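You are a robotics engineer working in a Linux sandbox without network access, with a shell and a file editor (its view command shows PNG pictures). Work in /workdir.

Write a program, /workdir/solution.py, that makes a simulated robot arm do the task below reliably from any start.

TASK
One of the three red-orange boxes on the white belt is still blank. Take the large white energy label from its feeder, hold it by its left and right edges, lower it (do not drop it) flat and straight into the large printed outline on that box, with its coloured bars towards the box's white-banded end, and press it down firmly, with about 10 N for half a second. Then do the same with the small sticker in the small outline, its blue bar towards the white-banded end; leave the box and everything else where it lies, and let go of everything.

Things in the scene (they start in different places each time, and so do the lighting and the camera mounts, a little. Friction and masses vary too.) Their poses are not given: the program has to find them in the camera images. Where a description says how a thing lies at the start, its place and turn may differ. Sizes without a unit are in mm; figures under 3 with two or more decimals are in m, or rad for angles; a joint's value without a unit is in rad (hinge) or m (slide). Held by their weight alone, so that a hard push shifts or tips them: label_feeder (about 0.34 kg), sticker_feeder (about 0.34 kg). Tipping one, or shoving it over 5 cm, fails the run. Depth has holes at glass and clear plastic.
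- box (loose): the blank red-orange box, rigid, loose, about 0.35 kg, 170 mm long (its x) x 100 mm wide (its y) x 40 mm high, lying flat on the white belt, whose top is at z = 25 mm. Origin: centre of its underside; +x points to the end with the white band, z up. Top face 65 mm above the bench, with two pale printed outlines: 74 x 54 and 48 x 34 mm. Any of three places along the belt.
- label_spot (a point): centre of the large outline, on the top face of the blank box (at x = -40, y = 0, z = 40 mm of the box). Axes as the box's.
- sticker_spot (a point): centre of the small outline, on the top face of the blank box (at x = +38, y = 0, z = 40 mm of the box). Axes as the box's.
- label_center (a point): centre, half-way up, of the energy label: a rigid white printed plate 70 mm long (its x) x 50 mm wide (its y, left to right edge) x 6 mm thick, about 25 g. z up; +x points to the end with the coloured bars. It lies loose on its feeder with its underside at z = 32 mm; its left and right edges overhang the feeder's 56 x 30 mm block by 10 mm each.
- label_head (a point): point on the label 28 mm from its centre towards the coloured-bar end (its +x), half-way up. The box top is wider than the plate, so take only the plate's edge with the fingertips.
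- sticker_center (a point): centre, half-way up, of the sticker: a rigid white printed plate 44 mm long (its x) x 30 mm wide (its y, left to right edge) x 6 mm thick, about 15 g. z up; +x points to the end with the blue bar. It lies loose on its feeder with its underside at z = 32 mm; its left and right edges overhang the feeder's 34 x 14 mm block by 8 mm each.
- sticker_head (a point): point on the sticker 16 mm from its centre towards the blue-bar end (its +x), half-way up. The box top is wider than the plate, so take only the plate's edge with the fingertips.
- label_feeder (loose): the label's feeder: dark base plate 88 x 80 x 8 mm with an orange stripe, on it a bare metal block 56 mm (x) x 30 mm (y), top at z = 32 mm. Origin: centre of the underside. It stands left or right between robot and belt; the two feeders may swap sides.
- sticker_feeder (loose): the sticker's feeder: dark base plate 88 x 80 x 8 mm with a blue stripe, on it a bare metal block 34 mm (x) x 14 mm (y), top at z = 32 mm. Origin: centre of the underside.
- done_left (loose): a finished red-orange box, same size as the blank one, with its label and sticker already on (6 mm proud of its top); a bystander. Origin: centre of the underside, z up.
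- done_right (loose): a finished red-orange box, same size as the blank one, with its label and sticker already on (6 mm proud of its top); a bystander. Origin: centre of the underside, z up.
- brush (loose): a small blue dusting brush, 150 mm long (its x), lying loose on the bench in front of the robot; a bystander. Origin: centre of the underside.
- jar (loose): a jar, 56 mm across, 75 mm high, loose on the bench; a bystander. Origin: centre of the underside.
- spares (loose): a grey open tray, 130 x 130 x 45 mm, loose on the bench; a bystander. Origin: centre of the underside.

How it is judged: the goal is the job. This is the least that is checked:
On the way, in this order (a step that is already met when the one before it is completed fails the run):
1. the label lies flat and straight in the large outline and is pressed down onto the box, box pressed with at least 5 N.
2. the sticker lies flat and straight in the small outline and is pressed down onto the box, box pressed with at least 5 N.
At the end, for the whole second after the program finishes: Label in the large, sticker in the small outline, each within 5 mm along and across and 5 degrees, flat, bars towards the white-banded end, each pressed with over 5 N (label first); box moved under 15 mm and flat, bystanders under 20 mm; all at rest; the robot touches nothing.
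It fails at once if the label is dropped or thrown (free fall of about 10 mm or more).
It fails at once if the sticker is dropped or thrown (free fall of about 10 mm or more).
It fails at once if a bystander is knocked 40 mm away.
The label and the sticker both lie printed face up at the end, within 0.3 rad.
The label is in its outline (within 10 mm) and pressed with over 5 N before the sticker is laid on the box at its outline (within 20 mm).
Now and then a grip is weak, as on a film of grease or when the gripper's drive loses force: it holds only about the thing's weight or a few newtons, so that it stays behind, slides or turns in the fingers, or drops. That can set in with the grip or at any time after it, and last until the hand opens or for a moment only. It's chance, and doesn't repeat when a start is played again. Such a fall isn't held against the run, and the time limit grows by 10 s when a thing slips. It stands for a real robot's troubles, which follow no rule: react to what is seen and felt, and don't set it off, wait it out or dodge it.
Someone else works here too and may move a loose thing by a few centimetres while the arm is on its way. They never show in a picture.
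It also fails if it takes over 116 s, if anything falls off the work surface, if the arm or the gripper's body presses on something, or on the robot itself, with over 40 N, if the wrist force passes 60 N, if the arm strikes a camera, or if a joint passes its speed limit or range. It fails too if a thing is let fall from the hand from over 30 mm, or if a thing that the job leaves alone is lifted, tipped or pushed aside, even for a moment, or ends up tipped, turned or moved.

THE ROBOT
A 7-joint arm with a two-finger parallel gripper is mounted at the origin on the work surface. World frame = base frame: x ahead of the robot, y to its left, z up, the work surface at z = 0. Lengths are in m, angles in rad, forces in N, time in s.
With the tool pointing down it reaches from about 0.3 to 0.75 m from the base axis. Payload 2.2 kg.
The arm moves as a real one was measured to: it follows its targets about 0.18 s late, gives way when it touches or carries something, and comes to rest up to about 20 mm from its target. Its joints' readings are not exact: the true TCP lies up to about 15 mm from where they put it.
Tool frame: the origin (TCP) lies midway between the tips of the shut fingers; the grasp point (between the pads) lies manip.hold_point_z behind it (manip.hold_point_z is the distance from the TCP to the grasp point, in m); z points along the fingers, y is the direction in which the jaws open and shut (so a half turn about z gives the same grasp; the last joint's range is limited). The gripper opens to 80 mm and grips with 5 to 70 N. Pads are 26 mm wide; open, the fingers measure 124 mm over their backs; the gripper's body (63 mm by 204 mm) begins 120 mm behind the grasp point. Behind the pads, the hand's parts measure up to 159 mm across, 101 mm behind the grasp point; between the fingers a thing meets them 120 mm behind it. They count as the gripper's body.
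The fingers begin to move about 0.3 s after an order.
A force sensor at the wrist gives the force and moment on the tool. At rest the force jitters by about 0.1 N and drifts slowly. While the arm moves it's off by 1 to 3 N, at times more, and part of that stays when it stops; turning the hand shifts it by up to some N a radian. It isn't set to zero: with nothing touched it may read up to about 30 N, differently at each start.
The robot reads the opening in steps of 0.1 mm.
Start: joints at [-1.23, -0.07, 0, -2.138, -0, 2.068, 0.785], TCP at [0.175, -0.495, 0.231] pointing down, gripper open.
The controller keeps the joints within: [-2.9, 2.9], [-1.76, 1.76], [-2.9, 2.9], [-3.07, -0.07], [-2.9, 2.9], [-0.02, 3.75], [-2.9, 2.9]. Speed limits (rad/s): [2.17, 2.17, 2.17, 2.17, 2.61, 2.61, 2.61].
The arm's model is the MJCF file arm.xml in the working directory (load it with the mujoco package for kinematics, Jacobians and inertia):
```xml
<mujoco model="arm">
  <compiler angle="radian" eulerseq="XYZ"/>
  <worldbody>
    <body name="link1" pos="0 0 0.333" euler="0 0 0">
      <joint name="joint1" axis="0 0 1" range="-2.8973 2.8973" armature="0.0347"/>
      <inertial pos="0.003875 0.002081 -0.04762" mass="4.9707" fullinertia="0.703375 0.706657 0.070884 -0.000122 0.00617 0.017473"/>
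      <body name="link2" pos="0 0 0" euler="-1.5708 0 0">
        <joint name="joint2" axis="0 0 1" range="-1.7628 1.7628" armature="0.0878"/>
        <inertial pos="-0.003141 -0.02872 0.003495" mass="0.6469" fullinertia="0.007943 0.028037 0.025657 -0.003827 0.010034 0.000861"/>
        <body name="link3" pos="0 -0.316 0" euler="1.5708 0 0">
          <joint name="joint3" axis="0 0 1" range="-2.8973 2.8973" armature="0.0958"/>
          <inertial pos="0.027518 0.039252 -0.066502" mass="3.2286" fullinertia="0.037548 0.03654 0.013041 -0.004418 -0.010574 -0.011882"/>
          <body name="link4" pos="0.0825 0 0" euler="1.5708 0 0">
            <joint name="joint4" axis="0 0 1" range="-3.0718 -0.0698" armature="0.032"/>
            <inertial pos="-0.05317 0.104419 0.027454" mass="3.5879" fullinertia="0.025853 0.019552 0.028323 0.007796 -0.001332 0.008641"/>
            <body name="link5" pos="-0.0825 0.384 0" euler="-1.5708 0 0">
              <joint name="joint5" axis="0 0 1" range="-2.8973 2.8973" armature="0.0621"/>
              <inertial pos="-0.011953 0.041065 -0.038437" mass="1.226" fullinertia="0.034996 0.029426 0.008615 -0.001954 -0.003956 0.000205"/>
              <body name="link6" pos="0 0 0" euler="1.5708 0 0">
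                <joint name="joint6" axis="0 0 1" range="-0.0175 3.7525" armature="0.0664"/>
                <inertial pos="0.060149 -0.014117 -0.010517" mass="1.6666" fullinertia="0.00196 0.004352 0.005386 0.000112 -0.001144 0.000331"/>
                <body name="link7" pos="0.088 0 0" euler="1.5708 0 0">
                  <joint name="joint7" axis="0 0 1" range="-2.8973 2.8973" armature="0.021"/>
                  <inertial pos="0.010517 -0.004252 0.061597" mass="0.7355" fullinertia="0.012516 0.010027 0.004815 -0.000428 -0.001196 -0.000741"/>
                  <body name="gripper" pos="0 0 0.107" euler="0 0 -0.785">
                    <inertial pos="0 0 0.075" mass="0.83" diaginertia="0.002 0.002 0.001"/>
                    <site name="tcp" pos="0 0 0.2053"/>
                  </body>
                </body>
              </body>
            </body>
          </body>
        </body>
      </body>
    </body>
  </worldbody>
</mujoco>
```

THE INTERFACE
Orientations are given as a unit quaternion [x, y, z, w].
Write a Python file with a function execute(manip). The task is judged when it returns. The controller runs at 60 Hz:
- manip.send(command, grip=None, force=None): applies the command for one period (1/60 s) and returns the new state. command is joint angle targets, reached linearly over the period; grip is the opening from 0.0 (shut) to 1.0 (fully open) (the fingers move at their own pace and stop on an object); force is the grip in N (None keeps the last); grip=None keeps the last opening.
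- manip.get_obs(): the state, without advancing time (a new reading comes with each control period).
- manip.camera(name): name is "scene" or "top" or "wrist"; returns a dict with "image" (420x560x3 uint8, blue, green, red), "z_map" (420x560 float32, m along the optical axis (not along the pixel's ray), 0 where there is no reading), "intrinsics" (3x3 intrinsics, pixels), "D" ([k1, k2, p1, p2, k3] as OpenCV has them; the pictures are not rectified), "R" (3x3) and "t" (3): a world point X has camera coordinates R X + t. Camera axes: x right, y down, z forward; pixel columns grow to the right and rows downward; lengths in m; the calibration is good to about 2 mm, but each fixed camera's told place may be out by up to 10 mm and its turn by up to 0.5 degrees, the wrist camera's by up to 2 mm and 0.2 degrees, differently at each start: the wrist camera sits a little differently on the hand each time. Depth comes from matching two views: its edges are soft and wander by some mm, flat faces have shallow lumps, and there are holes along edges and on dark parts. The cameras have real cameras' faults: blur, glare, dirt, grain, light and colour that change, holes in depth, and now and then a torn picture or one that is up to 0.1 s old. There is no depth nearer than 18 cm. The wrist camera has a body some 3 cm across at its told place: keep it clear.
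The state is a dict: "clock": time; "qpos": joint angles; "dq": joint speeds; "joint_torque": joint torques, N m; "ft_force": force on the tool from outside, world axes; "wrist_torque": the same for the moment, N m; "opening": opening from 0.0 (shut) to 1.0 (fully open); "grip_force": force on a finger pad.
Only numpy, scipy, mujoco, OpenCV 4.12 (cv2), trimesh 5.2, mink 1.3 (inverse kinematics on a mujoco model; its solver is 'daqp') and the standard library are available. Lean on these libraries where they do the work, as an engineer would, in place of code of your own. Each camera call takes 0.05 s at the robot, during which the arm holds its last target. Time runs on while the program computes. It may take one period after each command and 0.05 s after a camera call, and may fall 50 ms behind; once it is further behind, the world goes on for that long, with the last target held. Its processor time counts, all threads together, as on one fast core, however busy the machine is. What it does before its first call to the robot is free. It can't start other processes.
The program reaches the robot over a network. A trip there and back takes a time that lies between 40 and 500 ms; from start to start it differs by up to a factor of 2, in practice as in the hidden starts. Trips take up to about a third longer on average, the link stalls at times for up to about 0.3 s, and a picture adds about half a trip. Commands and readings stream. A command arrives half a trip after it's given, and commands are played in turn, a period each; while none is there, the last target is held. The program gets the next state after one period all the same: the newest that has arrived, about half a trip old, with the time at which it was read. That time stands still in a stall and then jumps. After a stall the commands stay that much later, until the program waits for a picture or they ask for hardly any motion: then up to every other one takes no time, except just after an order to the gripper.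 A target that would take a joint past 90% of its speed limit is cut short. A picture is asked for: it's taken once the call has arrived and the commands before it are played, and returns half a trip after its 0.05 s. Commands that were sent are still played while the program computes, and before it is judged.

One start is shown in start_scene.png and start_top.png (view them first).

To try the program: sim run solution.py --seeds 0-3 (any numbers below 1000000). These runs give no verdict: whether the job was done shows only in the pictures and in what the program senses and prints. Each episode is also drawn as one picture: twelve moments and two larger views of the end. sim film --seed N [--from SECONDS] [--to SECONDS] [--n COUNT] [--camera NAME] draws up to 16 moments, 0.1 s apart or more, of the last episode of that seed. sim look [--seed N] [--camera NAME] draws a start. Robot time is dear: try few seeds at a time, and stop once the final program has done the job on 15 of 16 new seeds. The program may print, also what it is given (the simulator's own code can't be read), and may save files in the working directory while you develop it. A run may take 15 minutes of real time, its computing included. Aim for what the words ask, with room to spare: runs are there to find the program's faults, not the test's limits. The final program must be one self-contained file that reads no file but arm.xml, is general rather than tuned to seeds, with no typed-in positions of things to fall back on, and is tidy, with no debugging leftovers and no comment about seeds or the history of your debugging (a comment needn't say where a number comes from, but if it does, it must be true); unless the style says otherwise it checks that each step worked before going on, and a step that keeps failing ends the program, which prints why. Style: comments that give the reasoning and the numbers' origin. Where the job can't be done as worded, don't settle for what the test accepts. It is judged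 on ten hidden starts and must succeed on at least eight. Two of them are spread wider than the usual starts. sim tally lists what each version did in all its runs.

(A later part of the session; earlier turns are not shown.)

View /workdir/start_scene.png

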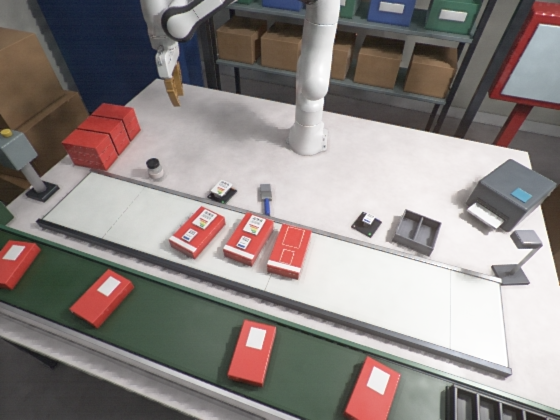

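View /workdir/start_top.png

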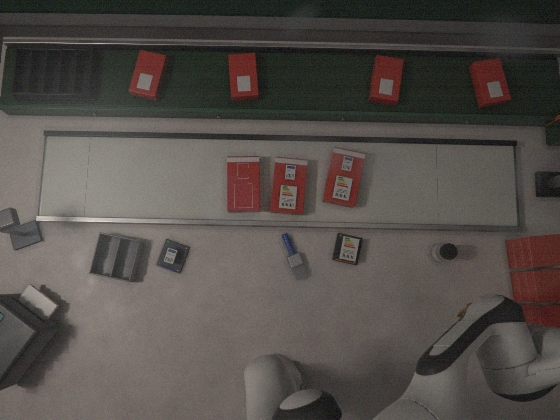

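```bash
cd /workdir; cat > solution.py <<'E'
"""Put the energy label, then the sticker, on the blank box and press each down.

The fixed cameras only say roughly where to look. All fine work is measured with the wrist
camera from close by, where the errors of the joint readings cancel: depth gives a face's
height and tilt, its print gives its place and turn. One light touch on the first plate ties
the camera's heights to the fingertips, so that they take only part of the 6 mm edge and the
press goes through the plate.

Poses are 4x4 matrices in the frame that the joint readings give. A thing's pose sits at the
centre of its top face. Units are m, rad, N and s, but printed patterns are given in mm.
"""
from collections import deque, namedtuple

import cv2
import mink
import mujoco
import numpy as np
from scipy.spatial.transform import Rotation

cv2.setNumThreads(1)  # The time of all threads counts, so more threads gain nothing.

MM = 1e-3
DT = 1 / 60

# From the task description.
FULL_OPENING = 0.080
PLATE_THICKNESS = 0.006
FEEDER_PLATE_TOP = 0.038
BOX_TOP = 0.065
PRESS_FORCE = 10.0
PRESS_TIME = 0.5

GRIP_DEPTH = 0.0038     # Of the 6 mm edge; the tips then stay 2 mm clear of the box.
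GRIP_FORCE = 35.0       # Two pads carry the 10 N press with a friction as low as 0.15.
JAW_ROOM = 0.016        # 8 mm a side: ample for aiming, yet slim beside the jar or the tray.
TOUCH_FORCE = 3.0       # The wrist force wanders by under 1 N at creeping speed.
HOVER = 0.016           # Gap left for the last look; a stray 6 mm plate still fits under it.
TRAVEL_HEIGHT = 0.125   # The jar's 75 mm, 15 mm of reading error, and room for a sagging plate.
SEARCH_RADIUS = 0.07    # A fixed camera's 20 mm of error and a thing moved by a few cm.
ACCEPT_SHIFT = 0.003    # A laid plate is accepted well inside the 5 mm and 5 degrees allowed.
ACCEPT_TURN = np.radians(3)


class StepFailed(Exception):
    """A step did not work; the caller may look again and retry."""


class GiveUp(Exception):
    """The job cannot be finished."""


# --------------------------------------------------------------------------------- geometry

def pose(x=0.0, y=0.0, z=0.0, yaw=0.0):
    c, s = np.cos(yaw), np.sin(yaw)
    return np.array([[c, -s, 0, x], [s, c, 0, y], [0, 0, 1, z], [0, 0, 0, 1.0]])


POINT_DOWN = np.diag([1.0, -1.0, -1.0, 1.0])  # Tool x along a thing's x, jaws across it.


def yaw_of(T):
    return np.arctan2(T[1, 0], T[0, 0])


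def wrap(angle):
    return (angle + np.pi) % (2 * np.pi) - np.pi


def relative(frame, T):
    """T as seen from frame."""
    return np.linalg.solve(frame, T)


def transform(T, points):
    return points @ T[:3, :3].T + T[:3, 3]


# ------------------------------------------------------------------------ what things look like

# size: length and width in m. marks: (x0, x1, y0, y1, BGR) rectangles in mm, in painting order.
# spot: x of a plate's outline on the box. The marks were read off rectified wrist pictures.
Thing = namedtuple("Thing", "name size ground marks spot")
WHITE, BLACK, GREY, RED = (235, 235, 235), (40, 40, 40), (90, 90, 90), (90, 95, 235)
BAR_COLOURS = [(105, 160, 90), (110, 205, 145), (115, 228, 230), (105, 168, 232), (80, 80, 210)]


def outline(x, length, width):
    """The two rectangles that make a printed outline, a line 3 mm wide."""
    return [(x - length / 2 - grow, x + length / 2 + grow, -width / 2 - grow, width / 2 + grow, colour)
            for grow, colour in ((1.5, (205, 222, 240)), (-1.5, RED))]


LABEL = Thing("label", (0.070, 0.050), WHITE,
              [(26.8 - 6 * i, 31.4 - 6 * i, 5 - 5 * i, 19, c) for i, c in enumerate(BAR_COLOURS)]
              + [(x - 0.7, x + 0.7, -18, 18, GREY) for x in (-6.9, -10.9, -14.9)]
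              + [(-29.8, -19.8, y - w, y + w, BLACK)
                 for y, w in zip(15.7 - 4.2 * np.arange(9), (1.1, 0.8, 0.5) * 3)], -0.040)
STICKER = Thing("sticker", (0.044, 0.030), WHITE,
                [(10.3, 18.3, -12, 12, (185, 120, 95)), (2.9, 4.1, -11, 11, GREY)]
                + [(-18, -6, y - w, y + w, BLACK)
                   for y, w in zip(10 - 4 * np.arange(6), (0.9, 0.5) * 3)], 0.038)
BOX = Thing("box", (0.170, 0.100), WHITE,
            [(-85, 85, -50, 50, RED), (65, 81, -50, 50, WHITE)]
            + outline(-40, 74, 54) + outline(38, 48, 34), None)


def face(plate, x, colour):
    """A plate's whole top face as one mark, centred at x (mm)."""
    half_x, half_y = np.array(plate.size) / MM / 2
    return x - half_x, x + half_x, -half_y, half_y, colour


def box_with(plates):
    return BOX._replace(marks=BOX.marks + [face(p, p.spot / MM, WHITE) for p in plates])


def grid(half, step):
    """Pixel centres of a map that covers +-half. In all maps columns run along x, rows along y."""
    n = int(round(half / step))
    return np.arange(-n, n + 1) * step


def paint(ground, marks, half, step):
    """Draw marks, giving each pixel the share of a mark that covers it."""
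    xs, ys, pixel = grid(half[0], step) / MM, grid(half[1], step) / MM, step / MM

    def cover(centres, low, high):
        overlap = np.minimum(centres + pixel / 2, high) - np.maximum(centres - pixel / 2, low)
        return np.clip(overlap / pixel, 0, 1)

    image = np.full((len(ys), len(xs), len(ground)), ground, np.float32)
    for x0, x1, y0, y1, colour in marks:
        image += np.outer(cover(ys, y0, y1), cover(xs, x0, x1))[..., None] * (np.array(colour) - image)
    return image


def square(side, step):
    return np.ones((int(side / step) | 1,) * 2, np.uint8)


def blur(image, sigma):
    return cv2.GaussianBlur(image, (0, 0), sigma)


def ink(image, step):
    """Darkness against the paper close by, per colour: blind to shadows and to the light's tint."""
    image = blur(image, 0.0006 / step)
    paper = cv2.morphologyEx(image, cv2.MORPH_CLOSE, square(0.012, step))  # Widest mark: 8 mm.
    return (paper - image) / (paper + 10)


def redness(image, step):
    """A ratio of colours, so that shadows and flicker bands drop out."""
    image = blur(image, 0.0006 / step)
    return (image[..., 2] - image[..., 1]) / (image[..., 2] + image[..., 1] + 10)


def feature(thing, image, step):
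    return redness(image, step) if thing.name == "box" else ink(image, step).mean(axis=2)


def pattern(thing, step):
    """A box's edges are part of its pattern; a plate's are not, as it may lie on anything."""
    margin = 0.008 if thing.name == "box" else -0.0015
    return paint(thing.ground, thing.marks, np.array(thing.size) / 2 + margin, step)


def correlate(image, valid, template, yaws, floor):
    """Normalised correlation with the turned template, as an array [yaw, row, column].

    Hidden pixels are filled from around them, so they add no edges. floor is a contrast under
    which a patch counts as blank, lest mere noise correlate well.
    """
    weight = valid.astype(np.float32)
    window = (max(template.shape) // 2 | 1,) * 2
    around = cv2.blur(image * weight, window) / (cv2.blur(weight, window) + 1e-4)
    image = np.where(valid, image, around).astype(np.float32)
    side = int(np.hypot(*template.shape)) + 1 | 1
    centre = (np.array(template.shape[::-1]) - 1) / 2
    scores = []
    for yaw in yaws:
        turn = cv2.getRotationMatrix2D(tuple(centre), -np.degrees(yaw), 1)
        turn[:, 2] += side // 2 - centre
        support = cv2.warpAffine(np.ones_like(template), turn, (side, side))
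        kernel = cv2.warpAffine(template - template.mean(), turn, (side, side))
        area = support.sum()
        kernel -= support * kernel.sum() / area
        mean = cv2.filter2D(image, -1, support / area)
        variance = np.maximum(cv2.filter2D(image * image, -1, support / area) - mean ** 2, 0)
        scores.append(cv2.filter2D(image, -1, kernel)
                      / np.sqrt((variance + floor ** 2) * area * np.sum(kernel ** 2)))
    return np.array(scores)


def peaks(scores, yaws, frame, step, count, spacing):
    """The best (score, pose) pairs of a correlation over a map centred on frame."""
    best, found = scores.max(axis=0), []
    for _ in range(count):
        _, score, _, (col, row) = cv2.minMaxLoc(best)
        found.append((score, frame @ pose((col - best.shape[1] // 2) * step,
                                          (row - best.shape[0] // 2) * step,
                                          yaw=yaws[scores[:, row, col].argmax()])))
        cv2.circle(best, (col, row), int(spacing / step), -1, cv2.FILLED)
    return [peak for peak in found if peak[0] > 0]


# ----------------------------------------------------------------------------------- seeing

class View:
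    """One picture with its depth and calibration."""

    def __init__(self, shot):
        self.image = shot["image"].astype(np.float32)
        self.depth = shot["z_map"]
        self.K, self.D, self.R, self.t = (np.asarray(shot[k], float) for k in ("intrinsics", "D", "R", "t"))
        self.eye = -self.R.T @ self.t
        self.clear = np.ones(self.depth.shape, np.uint8)

    def hide(self, points):
        """Ignore what lies behind the hull of these points; 2 mm of mount error is 5 pixels."""
        pixels = cv2.projectPoints(points, cv2.Rodrigues(self.R)[0], self.t, self.K, None)[0]
        hull = cv2.convexHull(pixels.astype(np.int32))
        cv2.fillConvexPoly(self.clear, hull, 0)
        cv2.polylines(self.clear, [hull], True, 0, 12)

    def hide_fingers(self, hand, gap):
        """Each finger is a wedge, 26 mm wide, that thickens away from its tip."""
        for side in (-1, 1):
            self.hide(transform(hand, np.array([
                (x, side * (gap / 2 + y), z) for x in (-0.013, 0.014)
                for y, z in ((0, 0), (0.003, 0), (0, -0.11), (0.028, -0.06), (0.04, -0.11))])))

    def hide_plate(self, plate, T):
        self.hide(transform(T, np.array([(x * plate.size[0], y * plate.size[1], z) for x in (-0.5, 0.5)
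                                         for y in (-0.5, 0.5) for z in (0, -PLATE_THICKNESS)])))

    def rectify(self, frame, half, step):
        """Resample onto frame's xy plane: colours, which are visible, and the 3D point that the
        depth map holds on each of those rays (in frame's axes, NaN where there is none)."""
        xs, ys = grid(half[0], step), grid(half[1], step)
        corner = transform(frame, np.array([xs[0], ys[0], 0]))
        to_camera = np.column_stack([self.R @ frame[:3, :2] * step, self.R @ corner + self.t])
        maps = cv2.initUndistortRectifyMap(self.K, self.D, np.linalg.inv(to_camera), np.eye(3),
                                           (len(xs), len(ys)), cv2.CV_32FC1)
        image = cv2.remap(self.image, *maps, cv2.INTER_LINEAR, borderMode=cv2.BORDER_REPLICATE)
        valid = cv2.remap(self.clear, *maps, cv2.INTER_NEAREST) > 0
        depth = cv2.remap(self.depth, *maps, cv2.INTER_NEAREST)
        depth[(depth == 0) | ~valid] = np.nan
        eye = transform(np.linalg.inv(frame), self.eye)
        rays = np.dstack([*np.meshgrid(xs, ys), np.zeros_like(depth)]) - eye
        return image, valid, eye + rays * (depth / (rays @ (self.R[2] @ frame[:3, :3])))[..., None]

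    def fit_plane(self, thing, T):
        """Slide T along the line of sight onto the face that depth shows there, and tilt it so."""
        # Keep 4 mm in from the edges, where depth is soft.
        points = self.rectify(T, np.array(thing.size) / 2 - 0.004, 0.0008)[2].reshape(-1, 3)
        points = points[np.isfinite(points[:, 2])]
        if len(points) < 200:
            return None
        design = np.column_stack([points[:, :2], np.ones(len(points))])
        misfit = points[:, 2] - np.median(points[:, 2])
        for band in (0.004, 0.003, 0.002, 0.002):  # Down to three times the depth noise of 0.7 mm.
            inside = np.abs(misfit) < band
            plane = np.linalg.lstsq(design[inside], points[inside, 2], rcond=None)[0]
            misfit = points[:, 2] - design @ plane
        if inside.mean() < 0.5:
            return None
        normal = np.array([-plane[0], -plane[1], 1])
        eye = transform(np.linalg.inv(T), self.eye)
        change = pose(*(eye * plane[2] / (eye @ normal)))
        change[:3, :3] = Rotation.align_vectors([normal], [[0, 0, 1]])[0].as_matrix()
        return T @ change

    def fit_print(self, thing, T):
        """Refine T within its plane to a fraction of a pixel. Returns (correlation, pose)."""
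        step = 0.0007 if thing.name == "box" else 0.0005  # About one pixel of the picture.
        drawn = pattern(thing, step)
        pad = 12
        centre = np.array(drawn.shape[1::-1]) // 2
        image, valid, _ = self.rectify(T, (centre + pad) * step, step)
        seen = feature(thing, image, step)
        if valid.mean() < 0.35:
            return 0.0, T
        if thing.name == "box":
            valid &= box_top_mask(seen, valid, step)
        warp = np.float32([[1, 0, pad], [0, 1, pad]])
        try:
            score, warp = cv2.findTransformECC(
                feature(thing, drawn, step), seen, warp, cv2.MOTION_EUCLIDEAN,
                (cv2.TERM_CRITERIA_COUNT | cv2.TERM_CRITERIA_EPS, 25, 1e-4), valid.astype(np.uint8), 5)
        except cv2.error:  # OpenCV's way to say that nothing matches.
            return 0.0, T
        shift = (warp @ [*centre, 1] - centre - pad) * step
        return score, T @ pose(*shift, yaw=yaw_of(warp))

    def find(self, thing, guess, radius, turn=np.pi, use_depth=True, allowed=lambda T: True):
        """The thing's pose within radius and turn of guess, or None if it isn't there."""
        step = {"box": 0.003, "label": 0.0015, "sticker": 0.0012}[thing.name]
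        yaws = grid(turn, np.radians(10))
        half = radius + np.hypot(*thing.size) / 2
        image, valid, _ = self.rectify(guess, (half, half), step)
        scores = correlate(blur(feature(thing, image, step), 1), valid,
                           blur(feature(thing, pattern(thing, step), step), 1), yaws, 0.03)
        scores[:, np.hypot(*np.meshgrid(grid(half, step), grid(half, step))) > radius] = -1
        for _, T in peaks(scores, yaws, guess, step, 4, 0.015):
            for _ in range(3):  # Plane and print each sharpen the other's fit.
                T = self.fit_plane(thing, T) if use_depth else T
                score, T = (0.0, None) if T is None else self.fit_print(thing, T)
                if score < 0.5:
                    break
            self.score = score
            if score > 0.75 and allowed(T):
                return T
        return None


def box_top_mask(red, valid, step):
    """Leave out of a box's map what is off the plane of its top: plates, and its end faces."""
    x, y = np.meshgrid(*(grid(n // 2 * step, step) for n in red.shape[::-1]))
    field = (x > -0.083) & (x < 0.064) & (np.abs(y) < 0.047)
    pale = field & (red < np.percentile(red[valid], 80) / 2)
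    # Anything pale and wider than an outline's 3 mm line is a plate.
    plates = cv2.morphologyEx(pale.astype(np.uint8), cv2.MORPH_OPEN, square(0.009, step))
    return (cv2.dilate(plates, square(0.006, step)) == 0) & (np.abs(x) < 0.079)


def survey(view):
    """Rough poses from a fixed camera: candidates for each thing, best first, and the done boxes."""
    step, yaws = 0.004, grid(np.pi, np.radians(10))[1:]
    middle, half = 0.45, (0.40, 0.75)  # Covers what the arm can reach ahead of it.
    x, y = np.meshgrid(middle + grid(half[0], step), grid(half[1], step))
    out_of_reach = (np.hypot(x, y) < 0.25) | (np.hypot(x, y) > 0.80)

    def maps(z):
        frame = pose(middle, 0, z)
        image, valid, points = view.rectify(frame, half, step)
        height = (points[..., 2] + z).astype(np.float32)
        return frame, image, valid, np.nan_to_num(height), np.isfinite(height)

    frame, image, valid, height, known = maps(BOX_TOP)
    # Other red boxes stand about, but not at this height.
    level = cv2.blur((np.abs(height - BOX_TOP) < 0.025).astype(np.float32), (15, 15))
    misplaced = out_of_reach | (level < 0.5 * cv2.blur(known.astype(np.float32), (15, 15)))
    blank, done = (correlate(redness(image, step), valid, redness(pattern(box, step), step), yaws, 0.03)
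                   for box in (BOX, box_with([LABEL, STICKER])))
    either = np.where(misplaced, np.float32(-1), np.maximum(blank, done))
    boxes = [T for score, T in peaks(either, yaws, frame, step, 3, 0.09) if score > 0.5]
    blankness = blank.max(axis=0) - done.max(axis=0)
    boxes.sort(key=lambda T: -blankness.flat[np.hypot(x - T[0, 3], y - T[1, 3]).argmin()])
    found = {"box": boxes}

    # The print is too fine for this camera. A loaded feeder is a white, raised rectangle on a
    # dark 88 x 80 mm base on the pale bench; half a turn leaves that unchanged.
    frame, image, valid, height, known = maps(FEEDER_PLATE_TOP)
    yaws = yaws[np.abs(yaws) < np.radians(91)]
    for plate in (LABEL, STICKER):
        drawn = paint((1, 0), [(-44, 44, -40, 40, (0, 0.008)), face(plate, 0, (0.85, FEEDER_PLATE_TOP))],
                      (0.060, 0.056), step)
        scores = (correlate(blur(np.log(image.mean(axis=2) + 20), 1), valid, blur(drawn[..., 0], 1), yaws, 0.05)
                  + correlate(height, known, blur(drawn[..., 1], 1), yaws, 0.004)) / 2
        scores[:, out_of_reach] = -1
        found[plate.name] = peaks(scores, yaws, frame, step, 3, 0.08)
    return found


# ----------------------------------------------------------------------------------- moving

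class Arm:
    """Exact motion from a soft arm with sticky joints.

    A fit of the torque readings showed that the arm pulls towards its target with springs and
    dampers, one set in the joints and one at the flange, against dry friction. So each command
    leads the wanted path by just the stretch that pays for damping, inertia and friction.
    """

    JOINT_SPRING = np.diag([40, 30, 50, 25, 35, 25, 10])
    FLANGE_SPRING = np.diag([400, 400, 400, 15, 15, 15])
    JOINT_DAMPER = np.diag([4, 6, 5, 5, 3, 2, 1])
    FLANGE_DAMPER = np.diag([37, 37, 37, 2, 2, 2])
    # Torques (N m) seen in slow moves: a steady sag, plus or minus the friction.
    SAG = np.array([0, -1.45, 0, 0.9, 0, 0, 0])
    FRICTION = np.array([0.7, 1.15, 0.8, 1.0, 0.6, 0.57, 0.48])

    def __init__(self, manip):
        self.manip = manip
        self.model = mujoco.MjModel.from_xml_path("arm.xml")
        self.data = mujoco.MjData(self.model)
        self.solver = mink.Configuration(self.model)
        self.reach = mink.FrameTask("tcp", "site", 1.0, 0.3, lm_damping=0.1)
        # Six joints are enough: joint 3 stays stuck where it is.
        self.elbow = mink.PostureTask(self.model, cost=np.eye(7)[2])
        self.limits = [mink.ConfigurationLimit(self.model, min_distance_from_limits=0.06)]

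        self.state = manip.get_obs()
        self.recent = deque([self.state], maxlen=8)
        self.q = np.array(self.state["qpos"], float)  # Where the joints should be now.
        self.heading = np.zeros(7)                    # Which way each one turns: -1, 0 or 1.
        self.learnt = np.zeros((3, 7))                # Corrections to the friction, by heading.
        self.torque = np.zeros(7)
        self.gap_order = FULL_OPENING
        self.on_step = lambda: None

    @property
    def clock(self):
        return self.state["clock"]

    @property
    def gap(self):
        return self.state["opening"] * FULL_OPENING

    @property
    def hand(self):
        return self.forward(self.state["qpos"])

    def force(self, samples=3):
        return np.mean([s["ft_force"] for s in list(self.recent)[-samples:]], axis=0)

    def forward(self, q):
        self.data.qpos[:] = q
        mujoco.mj_kinematics(self.model, self.data)
        T = pose(*self.data.site("tcp").xpos)
        T[:3, :3] = self.data.site("tcp").xmat.reshape(3, 3)
        return T

    @staticmethod
    def last_joint(T):
        """Joint 7 for a hand that points down; the gripper is mounted 45 degrees round."""
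        return wrap(np.pi / 4 + np.arctan2(T[1, 3], T[0, 3]) - yaw_of(T))

    def inverse(self, T):
        q = self.q.copy()
        q[0], q[6] = np.arctan2(T[1, 3], T[0, 3]), np.clip(self.last_joint(T), -2.8, 2.8)
        self.solver.update(q)
        self.elbow.set_target(q)
        self.reach.set_target(mink.SE3.from_matrix(T))
        for _ in range(40):
            self.solver.integrate_inplace(mink.solve_ik(
                self.solver, [self.reach, self.elbow], 1.0, "daqp", 1e-6, limits=self.limits), 1.0)
            if np.abs(self.reach.compute_error(self.solver)).max() < 2e-5:
                return self.solver.q
        raise StepFailed(f"the hand cannot reach {np.round(T[:3, 3], 3)}")

    def springs(self):
        """Stiffness and damping in joint space at self.q."""
        self.data.qpos[:] = self.q
        mujoco.mj_forward(self.model, self.data)
        J = np.zeros((6, 7))
        mujoco.mj_jacBody(self.model, self.data, J[:3], J[3:], self.model.body("gripper").id)
        return (self.JOINT_SPRING + J.T @ self.FLANGE_SPRING @ J,
                self.JOINT_DAMPER + J.T @ self.FLANGE_DAMPER @ J)

    def step(self, speed=np.zeros(7), acceleration=np.zeros(7), push=0.0):
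        """One control period at self.q, pushing along the fingers with the given force."""
        stiffness, damping = self.springs()
        inertial, J = np.zeros(7), np.zeros((3, 7))
        mujoco.mj_mulM(self.model, self.data, inertial, acceleration)
        mujoco.mj_jacSite(self.model, self.data, J, None, self.model.site("tcp").id)
        wanted = (self.SAG + self.heading * self.FRICTION
                  + self.learnt[self.heading.astype(int) + 1, range(7)]
                  + push * self.data.site("tcp").xmat[2::3] @ J)
        self.torque += 0.25 * (wanted - self.torque)  # Smoothed, so that the command never jumps.
        lead = np.linalg.solve(stiffness, self.torque + damping @ speed + inertial)
        self.state = self.manip.send(self.q + lead, self.gap_order / FULL_OPENING, GRIP_FORCE)
        if self.clock > self.recent[-1]["clock"]:  # A stalled link repeats its last reading.
            self.recent.append(self.state)
        self.on_step()

    def wait(self, at_least, until=lambda: True, at_most=2.0):
        start = self.clock
        while self.clock - start < at_least or (not until() and self.clock - start < at_most):
            self.step()

    def steady(self, key, tolerance):
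        return np.ptp([s[key] for s in self.recent], axis=0).max() < tolerance

    def rebase(self):
        """Take the joints' readings as the plan, without a jump in the command."""
        stretch = self.springs()[0] @ (self.q - self.state["qpos"])
        self.q = np.array(self.state["qpos"], float)
        self.torque += stretch
        return stretch

    def settle(self):
        """Let a move end. The spring's remaining stretch is friction that was misjudged."""
        self.wait(0.25, lambda: self.steady("qpos", 6e-4))  # 0.25 s: about a round trip.
        correction = 0.6 * self.rebase() * np.abs(self.heading)
        self.learnt[self.heading.astype(int) + 1, range(7)] += correction
        self.learnt = np.clip(self.learnt, -0.7 * self.FRICTION, 0.7 * self.FRICTION)
        self.heading = np.zeros(7)

    def plan(self, T):
        start, change = self.q, self.inverse(T) - self.q
        self.heading = np.sign(change) * (np.abs(change) > 3e-4)  # 0.3 mrad is under 0.2 mm.
        return start, change, np.linalg.norm(T[:3, 3] - self.forward(start)[:3, 3])

    def move(self, T, settle=True):
        """A minimum-jerk move, straight in joint space so that no joint's friction reverses."""
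        start, change, distance = self.plan(T)
        # Peaks: 1.35 rad/s in a joint (the limit is 2.17), and under 1 m/s^2 at the hand.
        duration = max(0.35 + 2.2 * np.sqrt(distance), 1.4 * np.abs(change).max())
        for s in np.linspace(0, 1, int(duration / DT) + 1):
            self.q = start + change * s ** 3 * (10 - 15 * s + 6 * s * s)
            self.step(change * 30 * (s * (1 - s)) ** 2 / duration,
                      change * 60 * s * (1 - s) * (1 - 2 * s) / duration ** 2)
        if settle:
            self.settle()

    def creep(self, T, speed, limit):
        """Move down to T, but stop if the hand meets more than limit. True if it did."""
        self.wait(0.1)
        self.tare = self.force(6)
        start, change, distance = self.plan(T)
        done = rate = 0.0
        while done < 1:
            # Speed up and slow down at 0.1 m/s^2, which barely disturbs the force reading.
            new_rate = min(rate * distance + 0.1 * DT, speed, np.sqrt(0.2 * (1 - done) * distance)) / distance
            done = min(done + new_rate * DT, 1)
            self.q = start + change * done
            self.step(change * new_rate, change * (new_rate - rate) / DT)
            rate = new_rate
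            if self.load() > limit:
                return True
        self.settle()
        return self.load() > limit

    def load(self):
        """Upward force on the hand since the last creep began."""
        return self.force()[2] - self.tare[2]

    def press(self):
        """Go on from a creep's contact to the full press. Returns the hand's pose at its end."""
        self.rebase()
        start, firm_since, trim, loads = self.clock, self.clock, 0.0, []
        while self.clock - firm_since < PRESS_TIME + 0.1:
            elapsed, load = self.clock - start, self.load()
            if elapsed > 4 or load > 2.5 * PRESS_FORCE:
                self.relax()
                raise StepFailed(f"the press did not steady at {PRESS_FORCE} N")
            if elapsed > 0.8:  # By now the ramp below shows in the readings. Trim slowly: they lag.
                trim = np.clip(trim + 1.5 * DT * (PRESS_FORCE - load), -5, 5)
            if abs(load - PRESS_FORCE) > 1.5:
                firm_since, loads = self.clock, []
            loads.append(load)
            self.step(push=np.interp(elapsed, (0, 0.4), (TOUCH_FORCE, PRESS_FORCE)) + trim)
        pressed = self.hand
        self.relax()
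        return pressed, np.mean(loads)

    def relax(self):
        """Stay in place but stop pushing."""
        self.rebase()
        self.heading = np.zeros(7)
        self.wait(0.15)

    def set_gap(self, gap):
        """Order the fingers to a gap and wait until they are there or have stopped on something."""
        self.gap_order, start = gap, self.clock
        # They start 0.3 s and a round trip after the order: standing still means nothing till then.
        self.wait(0, lambda: self.steady("opening", 0.002)
                  and (abs(self.gap - gap) < 0.001 or self.clock - start > 0.9), 3.0)

    def camera(self, name):
        view = View(self.manip.camera(name))
        self.state = self.manip.get_obs()
        if name == "wrist":
            view.hide_fingers(self.hand, self.gap)
        return view


# ---------------------------------------------------------------------------------- the job

class Job:
    def __init__(self, manip):
        self.arm = Arm(manip)
        self.arm.on_step = self.watch_grip
        self.box = None          # Latest pose of the blank box.
        self.done_boxes = []
        self.leads = {}          # For each plate, the places to look for it, likeliest first.
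        self.placed = []
        self.tip_offset = None   # TCP height over a face, as the camera has it, when the tips touch it.
        self.holding = None
        self.lost_at = None

    def say(self, text):
        print(f"[{self.arm.clock:5.1f} s] {text}")

    def watch_grip(self):
        """Note where the hand was if the fingers close on nothing."""
        if self.holding and self.lost_at is None and self.arm.gap < self.holding.size[1] - 0.004:
            self.lost_at = self.arm.hand

    def check_grip(self):
        if self.lost_at is not None:
            raise StepFailed(f"the {self.holding.name} slipped out of the fingers")

    def rise(self):
        here = self.arm.forward(self.arm.q)
        climb = TRAVEL_HEIGHT - here[2, 3]
        if climb > 0.01:
            self.arm.move(here @ pose(z=-climb), settle=False)

    def travel(self, T, height=TRAVEL_HEIGHT):
        """Go up, then across to above T."""
        self.rise()
        self.check_grip()
        self.arm.move(pose(z=height - T[2, 3]) @ T)
        self.check_grip()

    def grasp_turn(self, *things):
        """The hand's turn on a thing: camera towards its +x, unless joint 7 forbids that."""
        return min((POINT_DOWN, pose(yaw=np.pi) @ POINT_DOWN),
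                   key=lambda turn: max(2.6, *(abs(Arm.last_joint(T @ turn)) for T in things)))

    def look_around(self):
        for camera in ("top", "top", "scene"):
            found = survey(self.arm.camera(camera))
            if len(found["box"]) == 3 and found["label"] and found["sticker"]:
                self.box, *self.done_boxes = found["box"]
                self.leads = {name: [T for _, T in found[name]] for name in ("label", "sticker")}
                return
        raise GiveUp("the fixed cameras do not show three boxes and two feeders")

    def see_plate(self, plate, guess, radius=SEARCH_RADIUS, turn=np.pi, view=None):
        def loose(T):  # The done boxes carry look-alikes, which must be left alone.
            errors = (relative(box @ pose(plate.spot), T) for box in self.done_boxes)
            return not any(np.hypot(*e[:2, 3]) < 0.025 and abs(yaw_of(e)) < 0.2 for e in errors)

        return (view or self.arm.camera("wrist")).find(plate, guess, radius, turn, allowed=loose)

    def see_box(self, view, plates):
        for radius, turn in ((0.02, 0.2), (SEARCH_RADIUS, np.pi)):
            T = view.find(box_with(plates), self.box, radius, turn)
            if T is not None:
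                self.box = T
                return True
        return False

    def locate(self, plate):
        """Visit the leads until the wrist camera shows the plate."""
        for lead in self.leads[plate.name]:
            # First from close by; then from higher up and at any height that it may have fallen to.
            for height, radius, levels in ((TRAVEL_HEIGHT, SEARCH_RADIUS, [lead[2, 3]]),
                                           (0.19, 0.14, [FEEDER_PLATE_TOP, PLATE_THICKNESS, BOX_TOP + 0.01])):
                # Standing back a little puts the place ahead of the fingers, in clear view.
                self.travel(lead @ self.grasp_turn(lead) @ pose(-0.02), height)
                view = self.arm.camera("wrist")
                for z in levels:
                    T = self.see_plate(plate, pose(*lead[:2, 3], z), radius, view=view)
                    if T is not None:
                        self.leads[plate.name] = [T]
                        return T
        raise GiveUp(f"the {plate.name} is nowhere to be seen lying face up")

    def hover_over(self, plate, T, turn):
        """Centre the open hand just over the plate. The plate may be moved meanwhile."""
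        for _ in range(5):
            self.arm.move(T @ pose(z=HOVER) @ turn)
            self.arm.set_gap(FULL_OPENING)
            seen = self.see_plate(plate, T, turn=0.7)
            if seen is None:
                continue
            T = seen
            self.leads[plate.name] = [T]
            error = relative(T @ turn, self.arm.hand)
            if np.hypot(*error[:2, 3]) < 0.004 and abs(yaw_of(error)) < 0.05:  # The descent mends this much.
                return T
        raise StepFailed(f"could not line up over the {plate.name}")

    def touch_top(self, plate, T, turn):
        """Bring the shut fingertips down on the middle of the plate."""
        self.arm.gap_order = 0.0
        self.arm.move(T @ pose(z=0.007) @ turn)  # The camera's heights are good to a few mm.
        self.arm.set_gap(0.0)
        if not self.arm.creep(T @ pose(z=-0.018) @ turn, 0.012, TOUCH_FORCE):
            raise StepFailed(f"the fingertips did not meet the {plate.name}")

    def calibrate_tips(self, plate, T, turn):
        self.touch_top(plate, T, turn)
        offset = relative(T, self.arm.hand)[2, 3]
        self.arm.relax()
        self.arm.move(T @ pose(z=0.008) @ turn)
        self.arm.gap_order = FULL_OPENING
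        if abs(offset) > 0.006:
            raise StepFailed(f"touch and camera disagree by {offset / MM:.1f} mm")
        self.tip_offset = offset
        self.say(f"fingertips calibrated: {offset / MM:+.1f} mm")

    def pick(self, plate, T):
        """Grip the plate by its left and right edges. Returns its pose in the hand."""
        arm, width = self.arm, plate.size[1]
        turn = self.grasp_turn(T, self.box)
        T = self.hover_over(plate, T, turn)
        if self.tip_offset is None:
            self.calibrate_tips(plate, T, turn)
            T = self.hover_over(plate, T, turn)
        arm.set_gap(width + JAW_ROOM)
        grasp = T @ pose(z=self.tip_offset - GRIP_DEPTH) @ turn
        for _ in range(4):
            if arm.creep(grasp, 0.025, 2 * TOUCH_FORCE):
                arm.relax()
                raise StepFailed(f"a finger met something beside the {plate.name}")
            error = relative(grasp, arm.hand)[:3, 3]
            if np.all(np.abs(error) < (0.002, 0.0015, 0.0005)):
                break
        else:
            raise StepFailed(f"the hand stopped {np.round(error / MM, 1)} mm off the grasp")
        arm.set_gap(0.0)
        if abs(arm.gap - width) > 0.003 or arm.state["grip_force"] < GRIP_FORCE / 2:
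            problem = f"bad grip on the {plate.name}: {arm.gap / MM:.1f} mm, {arm.state['grip_force']:.1f} N"
            arm.set_gap(width + JAW_ROOM)
            raise StepFailed(problem)
        self.holding = plate
        # The jaws have centred the plate and turned it straight.
        x, _, z = relative(arm.hand, T)[:3, 3]
        self.say(f"{plate.name} gripped, {(self.tip_offset - z) / MM:.1f} mm down its edges")
        return pose(x, 0, z) @ turn.T

    def align(self, plate, held):
        """Carry the plate to just over its outline. Returns the hand's pose for laying it down.

        Plate and box are measured in one picture, so the camera's mount error cancels.
        """
        def goal():
            return self.box @ pose(plate.spot, 0, PLATE_THICKNESS) @ np.linalg.inv(held)

        self.travel(goal() @ pose(-0.01))
        for _ in range(6):
            view = self.arm.camera("wrist")
            hand = self.arm.hand
            self.check_grip()
            seen = view.find(plate, hand @ held, 0.015, 0.1, use_depth=False)  # Too near for depth.
            if seen is not None:
                held = relative(hand, seen)
            view.hide_plate(plate, hand @ held)
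            if not self.see_box(view, self.placed):
                self.travel(goal() @ pose(-0.03), TRAVEL_HEIGHT + 0.04)
                continue
            error = relative(goal() @ pose(z=-HOVER), hand)
            if np.linalg.norm(error[:3, 3]) < 0.004 and abs(yaw_of(error)) < 0.03:
                return goal()
            self.arm.move(goal() @ pose(z=-HOVER))
        raise StepFailed("could not line up over the box")

    def lay(self, plate, goal):
        """Lower the plate until it touches, press it, let go. True if the plate took the press."""
        arm = self.arm
        self.leads[plate.name] = [self.box @ pose(plate.spot, 0, PLATE_THICKNESS)]
        arm.move(goal @ pose(z=-0.005))
        self.check_grip()
        # The arm gives about 2 mm per newton, so aim well below the surface.
        if not arm.creep(goal @ pose(z=0.015), 0.012, TOUCH_FORCE):
            raise StepFailed(f"the {plate.name} did not meet the box")
        self.check_grip()
        hand, force = arm.press()
        # In a weak grip the plate slides up until the tips stand on the box and take the force.
        clearance = relative(self.box, hand)[2, 3] - self.tip_offset
        self.say(f"{plate.name} pressed with {force:.1f} N, fingertips {clearance / MM:.1f} mm over the box")
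        pressed = self.lost_at is None and 0.001 < clearance < PLATE_THICKNESS
        self.release()
        return pressed

    def release(self):
        width, self.holding, self.lost_at = self.holding.size[1], None, None
        self.arm.set_gap(width + JAW_ROOM)

    def press_with_tips(self, plate, T):
        turn = self.grasp_turn(T)
        self.touch_top(plate, self.hover_over(plate, T, turn), turn)
        _, force = self.arm.press()
        self.say(f"{plate.name} pressed by the fingertips with {force:.1f} N")

    def inspect(self, plate):
        """Find the plate. Returns its pose and whether it lies flat and straight in its outline."""
        self.rise()
        self.arm.gap_order = FULL_OPENING
        T = self.locate(plate)
        if np.linalg.norm(relative(self.box, T)[:2, 3]) > 0.10 or T[2, 3] < BOX_TOP - 0.01:
            return T, False
        for _ in range(3):
            view = self.arm.camera("wrist")
            seen = self.see_plate(plate, T, turn=0.2, view=view)
            if seen is not None and self.see_box(view, self.placed + [plate]):
                error = relative(self.box @ pose(plate.spot, 0, PLATE_THICKNESS), seen)
                self.say(f"{plate.name} lies {np.round(error[:3, 3] / MM, 1)} mm and "
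                         f"{np.degrees(yaw_of(error)):.1f} degrees from its place")
                return seen, np.abs(error[:3, 3]).max() < ACCEPT_SHIFT and abs(yaw_of(error)) < ACCEPT_TURN
        raise StepFailed(f"could not see the {plate.name} and the box together")

    def recover(self):
        """Empty the hand after a failed step, and note where to look for the plate."""
        plate, arm = self.holding, self.arm
        if plate is None:
            return
        arm.wait(0.3)
        arm.relax()
        if self.lost_at is None:  # Still held: set it down on whatever is below, never drop it.
            arm.creep(pose(z=-arm.hand[2, 3] - 0.01) @ arm.hand, 0.02, TOUCH_FORCE)
            arm.relax()
        hand = arm.hand if self.lost_at is None else self.lost_at
        self.leads[plate.name].insert(0, pose(*hand[:2, 3], FEEDER_PLATE_TOP, yaw_of(hand)))
        self.release()

    def apply(self, plate, pressed=False):
        """Look, do the next thing that the plate needs, and repeat until it is in place and pressed."""
        for _ in range(7):
            try:
                T, in_place = self.inspect(plate)
                if in_place and pressed:
                    return
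                if in_place:
                    self.press_with_tips(plate, T)
                    pressed = True
                else:
                    pressed = False
                    pressed = self.lay(plate, self.align(plate, self.pick(plate, T)))
            except StepFailed as failure:
                self.say(f"{failure}; trying again")
                self.recover()
        raise GiveUp(f"the {plate.name} is still not in place and pressed after several tries")

    def run(self):
        self.look_around()
        for plate in (LABEL, STICKER):
            self.apply(plate)
            self.placed.append(plate)
        self.say("done")


def execute(manip):
    job = Job(manip)
    try:
        job.run()
    except (GiveUp, StepFailed) as failure:
        job.say(f"giving up: {failure}")
        job.rise()
    job.arm.wait(0.3)
E
cat > dev/t1.py <<'E'
import sys;sys.path.insert(0,'.')
from solution import *
import pickle,glob,time
np.set_printoptions(precision=4,suppress=True,linewidth=170)
L,P=pickle.load(open('data/p1.pkl','rb'))
class M:
    def get_obs(s):return P[0][2]
A=Arm(M());ims=[]
for n,c,o in P:
    v=View(c);h=A.forward(o['qpos']);v.hide_fingers(h,o['opening']*.08)
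    for th in(STICKER,LABEL,BOX):
        t=time.process_time();v.score=0;T=v.find(th,pose(*h[:2,3],.065 if n in'bc' else .038),.07);t=time.process_time()-t
        print(n,th.name,'%.2f %.2fs'%(v.score,t),None if T is None else (T[:3,3],round(np.degrees(yaw_of(T)),2),T[:2,2]))
    ims.append((c['image']*(.6+.4*v.clear[...,None])).astype(np.uint8))
cv2.imwrite('pics/b.png',np.hstack([ims[2],ims[9]]))
for cam in('top','scene'):
  ims=[]
  for f in sorted(glob.glob('data/start*')):
    c=pickle.load(open(f,'rb'))[cam];v=View(c);t=time.process_time();r=survey(v);t=time.process_time()-t
    print(cam,'%.2fs'%t,len(r['box']),[[round(s,2) for s,_ in r[k]] for k in('label','sticker')])
    im=c['image'].copy()
    for T,col in [(r['label'][0][1],(0,160,255)),(r['sticker'][0][1],(255,0,0))]+[(b,(0,255,0) if i==0 else (0,0,0)) for i,b in enumerate(r['box'])]:
        p=cv2.projectPoints(transform(T,np.array([[0,0,0],[.09,0,0.]])),cv2.Rodrigues(v.R)[0],v.t,v.K,v.D)[0][:,0].astype(int)
        cv2.arrowedLine(im,tuple(p[0]),tuple(p[1]),col,2)
    ims.append(im[125:305,90:470])
  ims+=[ims[0]*0]*(-len(ims)%5)
  cv2.imwrite('pics/%s.png'%cam,np.vstack([np.hstack(ims[k:k+5]) for k in range(0,len(ims),5)]))
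E
OMP_NUM_THREADS=1 python dev/t1.py
```

View /workdir/pics/top.png

View /workdir/pics/b.png

```text
s sticker 0.85 0.19s (array([ 0.339 , -0.3927,  0.0458]), np.float64(23.85), array([-0.0028,  0.0194]))
s label 0.00 0.16s None
s box 0.26 0.27s None
s sticker 0.85 0.18s (array([ 0.3398, -0.391 ,  0.0455]), np.float64(23.74), array([-0.0024,  0.0239]))
s label 0.00 0.19s None
s box 0.23 0.34s None
s sticker 0.87 0.17s (array([ 0.3399, -0.3897,  0.0453]), np.float64(22.3), array([-0.0059,  0.0241]))
s label 0.37 0.21s None
s box 0.26 0.32s None
l sticker 0.52 0.21s None
l label 0.91 0.20s (array([0.3649, 0.268 , 0.0453]), np.float64(32.87), array([-0.0257, -0.0067]))
l box 0.18 0.35s None
l sticker 0.50 0.19s None
l label 0.89 0.21s (array([0.3634, 0.2689, 0.0449]), np.float64(32.74), array([-0.0277, -0.0059]))
l box 0.26 0.23s None
l sticker 0.53 0.20s None
l label 0.88 0.19s (array([0.3625, 0.2694, 0.0447]), np.float64(32.85), array([-0.0264, -0.0083]))
l box 0.16 0.30s None
b sticker 0.53 0.20s None
b label 0.33 0.19s None
b box 0.98 0.18s (array([ 0.6007, -0.1911,  0.074 ]), np.float64(11.19), array([-0.0195,  0.0232]))
b sticker 0.51 0.18s None
b label 0.28 0.21s None
b box 0.98 0.19s (array([ 0.6005, -0.1898,  0.0736]), np.float64(11.3), array([-0.0192,  0.0219]))
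b sticker 0.52 0.20s None
b label 0.31 0.22s None
b box 0.98 0.19s (array([ 0.6004, -0.1888,  0.0734]), np.float64(11.38), array([-0.0195,  0.0216]))
c sticker 0.44 0.18s None
c label 0.34 0.21s None
c box 0.98 0.19s (array([ 0.6004, -0.1887,  0.0734]), np.float64(11.25), array([-0.0203,  0.0213]))
c sticker 0.44 0.18s None
c label 0.32 0.23s None
c box 0.98 0.18s (array([ 0.6003, -0.188 ,  0.0731]), np.float64(11.27), array([-0.0165,  0.0216]))
top 1.36s 3 [[0.87, 0.73, 0.55], [0.87, 0.68, 0.54]]
top 1.37s 3 [[0.81, 0.69, 0.56], [0.83, 0.72, 0.61]]
top 1.37s 3 [[0.89, 0.69, 0.49], [0.79, 0.69, 0.61]]
top 1.37s 3 [[0.78, 0.77, 0.57], [0.88, 0.68, 0.61]]
top 1.41s 3 [[0.85, 0.78, 0.53], [0.92, 0.72, 0.53]]
top 1.43s 3 [[0.85, 0.72, 0.63], [0.83, 0.68, 0.6]]
top 1.41s 3 [[0.81, 0.79, 0.49], [0.9, 0.66, 0.56]]
top 1.44s 3 [[0.87, 0.71, 0.59], [0.86, 0.7, 0.56]]
top 1.39s 3 [[0.82, 0.74, 0.52], [0.89, 0.72, 0.59]]
top 1.40s 3 [[0.79, 0.77, 0.51], [0.89, 0.68, 0.58]]
top 1.41s 3 [[0.83, 0.79, 0.55], [0.89, 0.7, 0.57]]
top 1.46s 3 [[0.84, 0.73, 0.61], [0.88, 0.72, 0.61]]
top 1.42s 3 [[0.8, 0.74, 0.57], [0.86, 0.65, 0.6]]
top 1.42s 3 [[0.9, 0.69, 0.52], [0.82, 0.74, 0.6]]
top 1.41s 3 [[0.79, 0.77, 0.55], [0.9, 0.68, 0.53]]
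top 1.46s 3 [[0.83, 0.76, 0.5], [0.89, 0.71, 0.58]]
top 1.43s 3 [[0.8, 0.76, 0.53], [0.9, 0.68, 0.59]]
top 1.39s 3 [[0.79, 0.77, 0.61], [0.89, 0.68, 0.6]]
top 1.35s 3 [[0.74, 0.6, 0.54], [0.73, 0.66, 0.59]]
top 1.34s 3 [[0.86, 0.65, 0.61], [0.76, 0.66, 0.57]]
top 1.31s 3 [[0.86, 0.7, 0.59], [0.8, 0.71, 0.58]]
top 1.32s 3 [[0.81, 0.74, 0.51], [0.89, 0.7, 0.56]]
scene 1.33s 3 [[0.56, 0.55, 0.51], [0.61, 0.56, 0.56]]
scene 1.35s 3 [[0.61, 0.5, 0.49], [0.62, 0.59, 0.56]]
scene 1.33s 3 [[0.58, 0.48, 0.47], [0.57, 0.57, 0.57]]
scene 1.36s 3 [[0.61, 0.56, 0.52], [0.67, 0.56, 0.52]]
scene 1.34s 3 [[0.67, 0.63, 0.53], [0.66, 0.64, 0.58]]
scene 1.39s 3 [[0.7, 0.66, 0.53], [0.72, 0.65, 0.62]]
scene 1.41s 3 [[0.67, 0.67, 0.54], [0.69, 0.64, 0.58]]
scene 1.42s 3 [[0.62, 0.59, 0.59], [0.68, 0.6, 0.57]]
scene 1.45s 3 [[0.61, 0.55, 0.51], [0.62, 0.59, 0.58]]
scene 1.42s 3 [[0.61, 0.54, 0.51], [0.69, 0.56, 0.55]]
scene 1.43s 3 [[0.61, 0.6, 0.57], [0.64, 0.62, 0.61]]
scene 1.41s 3 [[0.59, 0.57, 0.5], [0.65, 0.56, 0.56]]
scene 1.44s 3 [[0.69, 0.63, 0.53], [0.66, 0.59, 0.58]]
scene 1.44s 3 [[0.65, 0.55, 0.5], [0.63, 0.57, 0.55]]
scene 1.47s 3 [[0.66, 0.59, 0.52], [0.63, 0.62, 0.56]]
scene 1.40s 3 [[0.58, 0.55, 0.52], [0.65, 0.58, 0.56]]
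scene 1.44s 3 [[0.62, 0.61, 0.5], [0.63, 0.6, 0.57]]
scene 1.46s 3 [[0.61, 0.58, 0.51], [0.69, 0.57, 0.57]]
scene 1.42s 3 [[0.6, 0.53, 0.51], [0.62, 0.61, 0.58]]
scene 1.38s 3 [[0.65, 0.51, 0.49], [0.59, 0.57, 0.56]]
scene 1.42s 3 [[0.63, 0.6, 0.59], [0.71, 0.6, 0.59]]
scene 1.37s 3 [[0.6, 0.5, 0.48], [0.59, 0.56, 0.55]]
```

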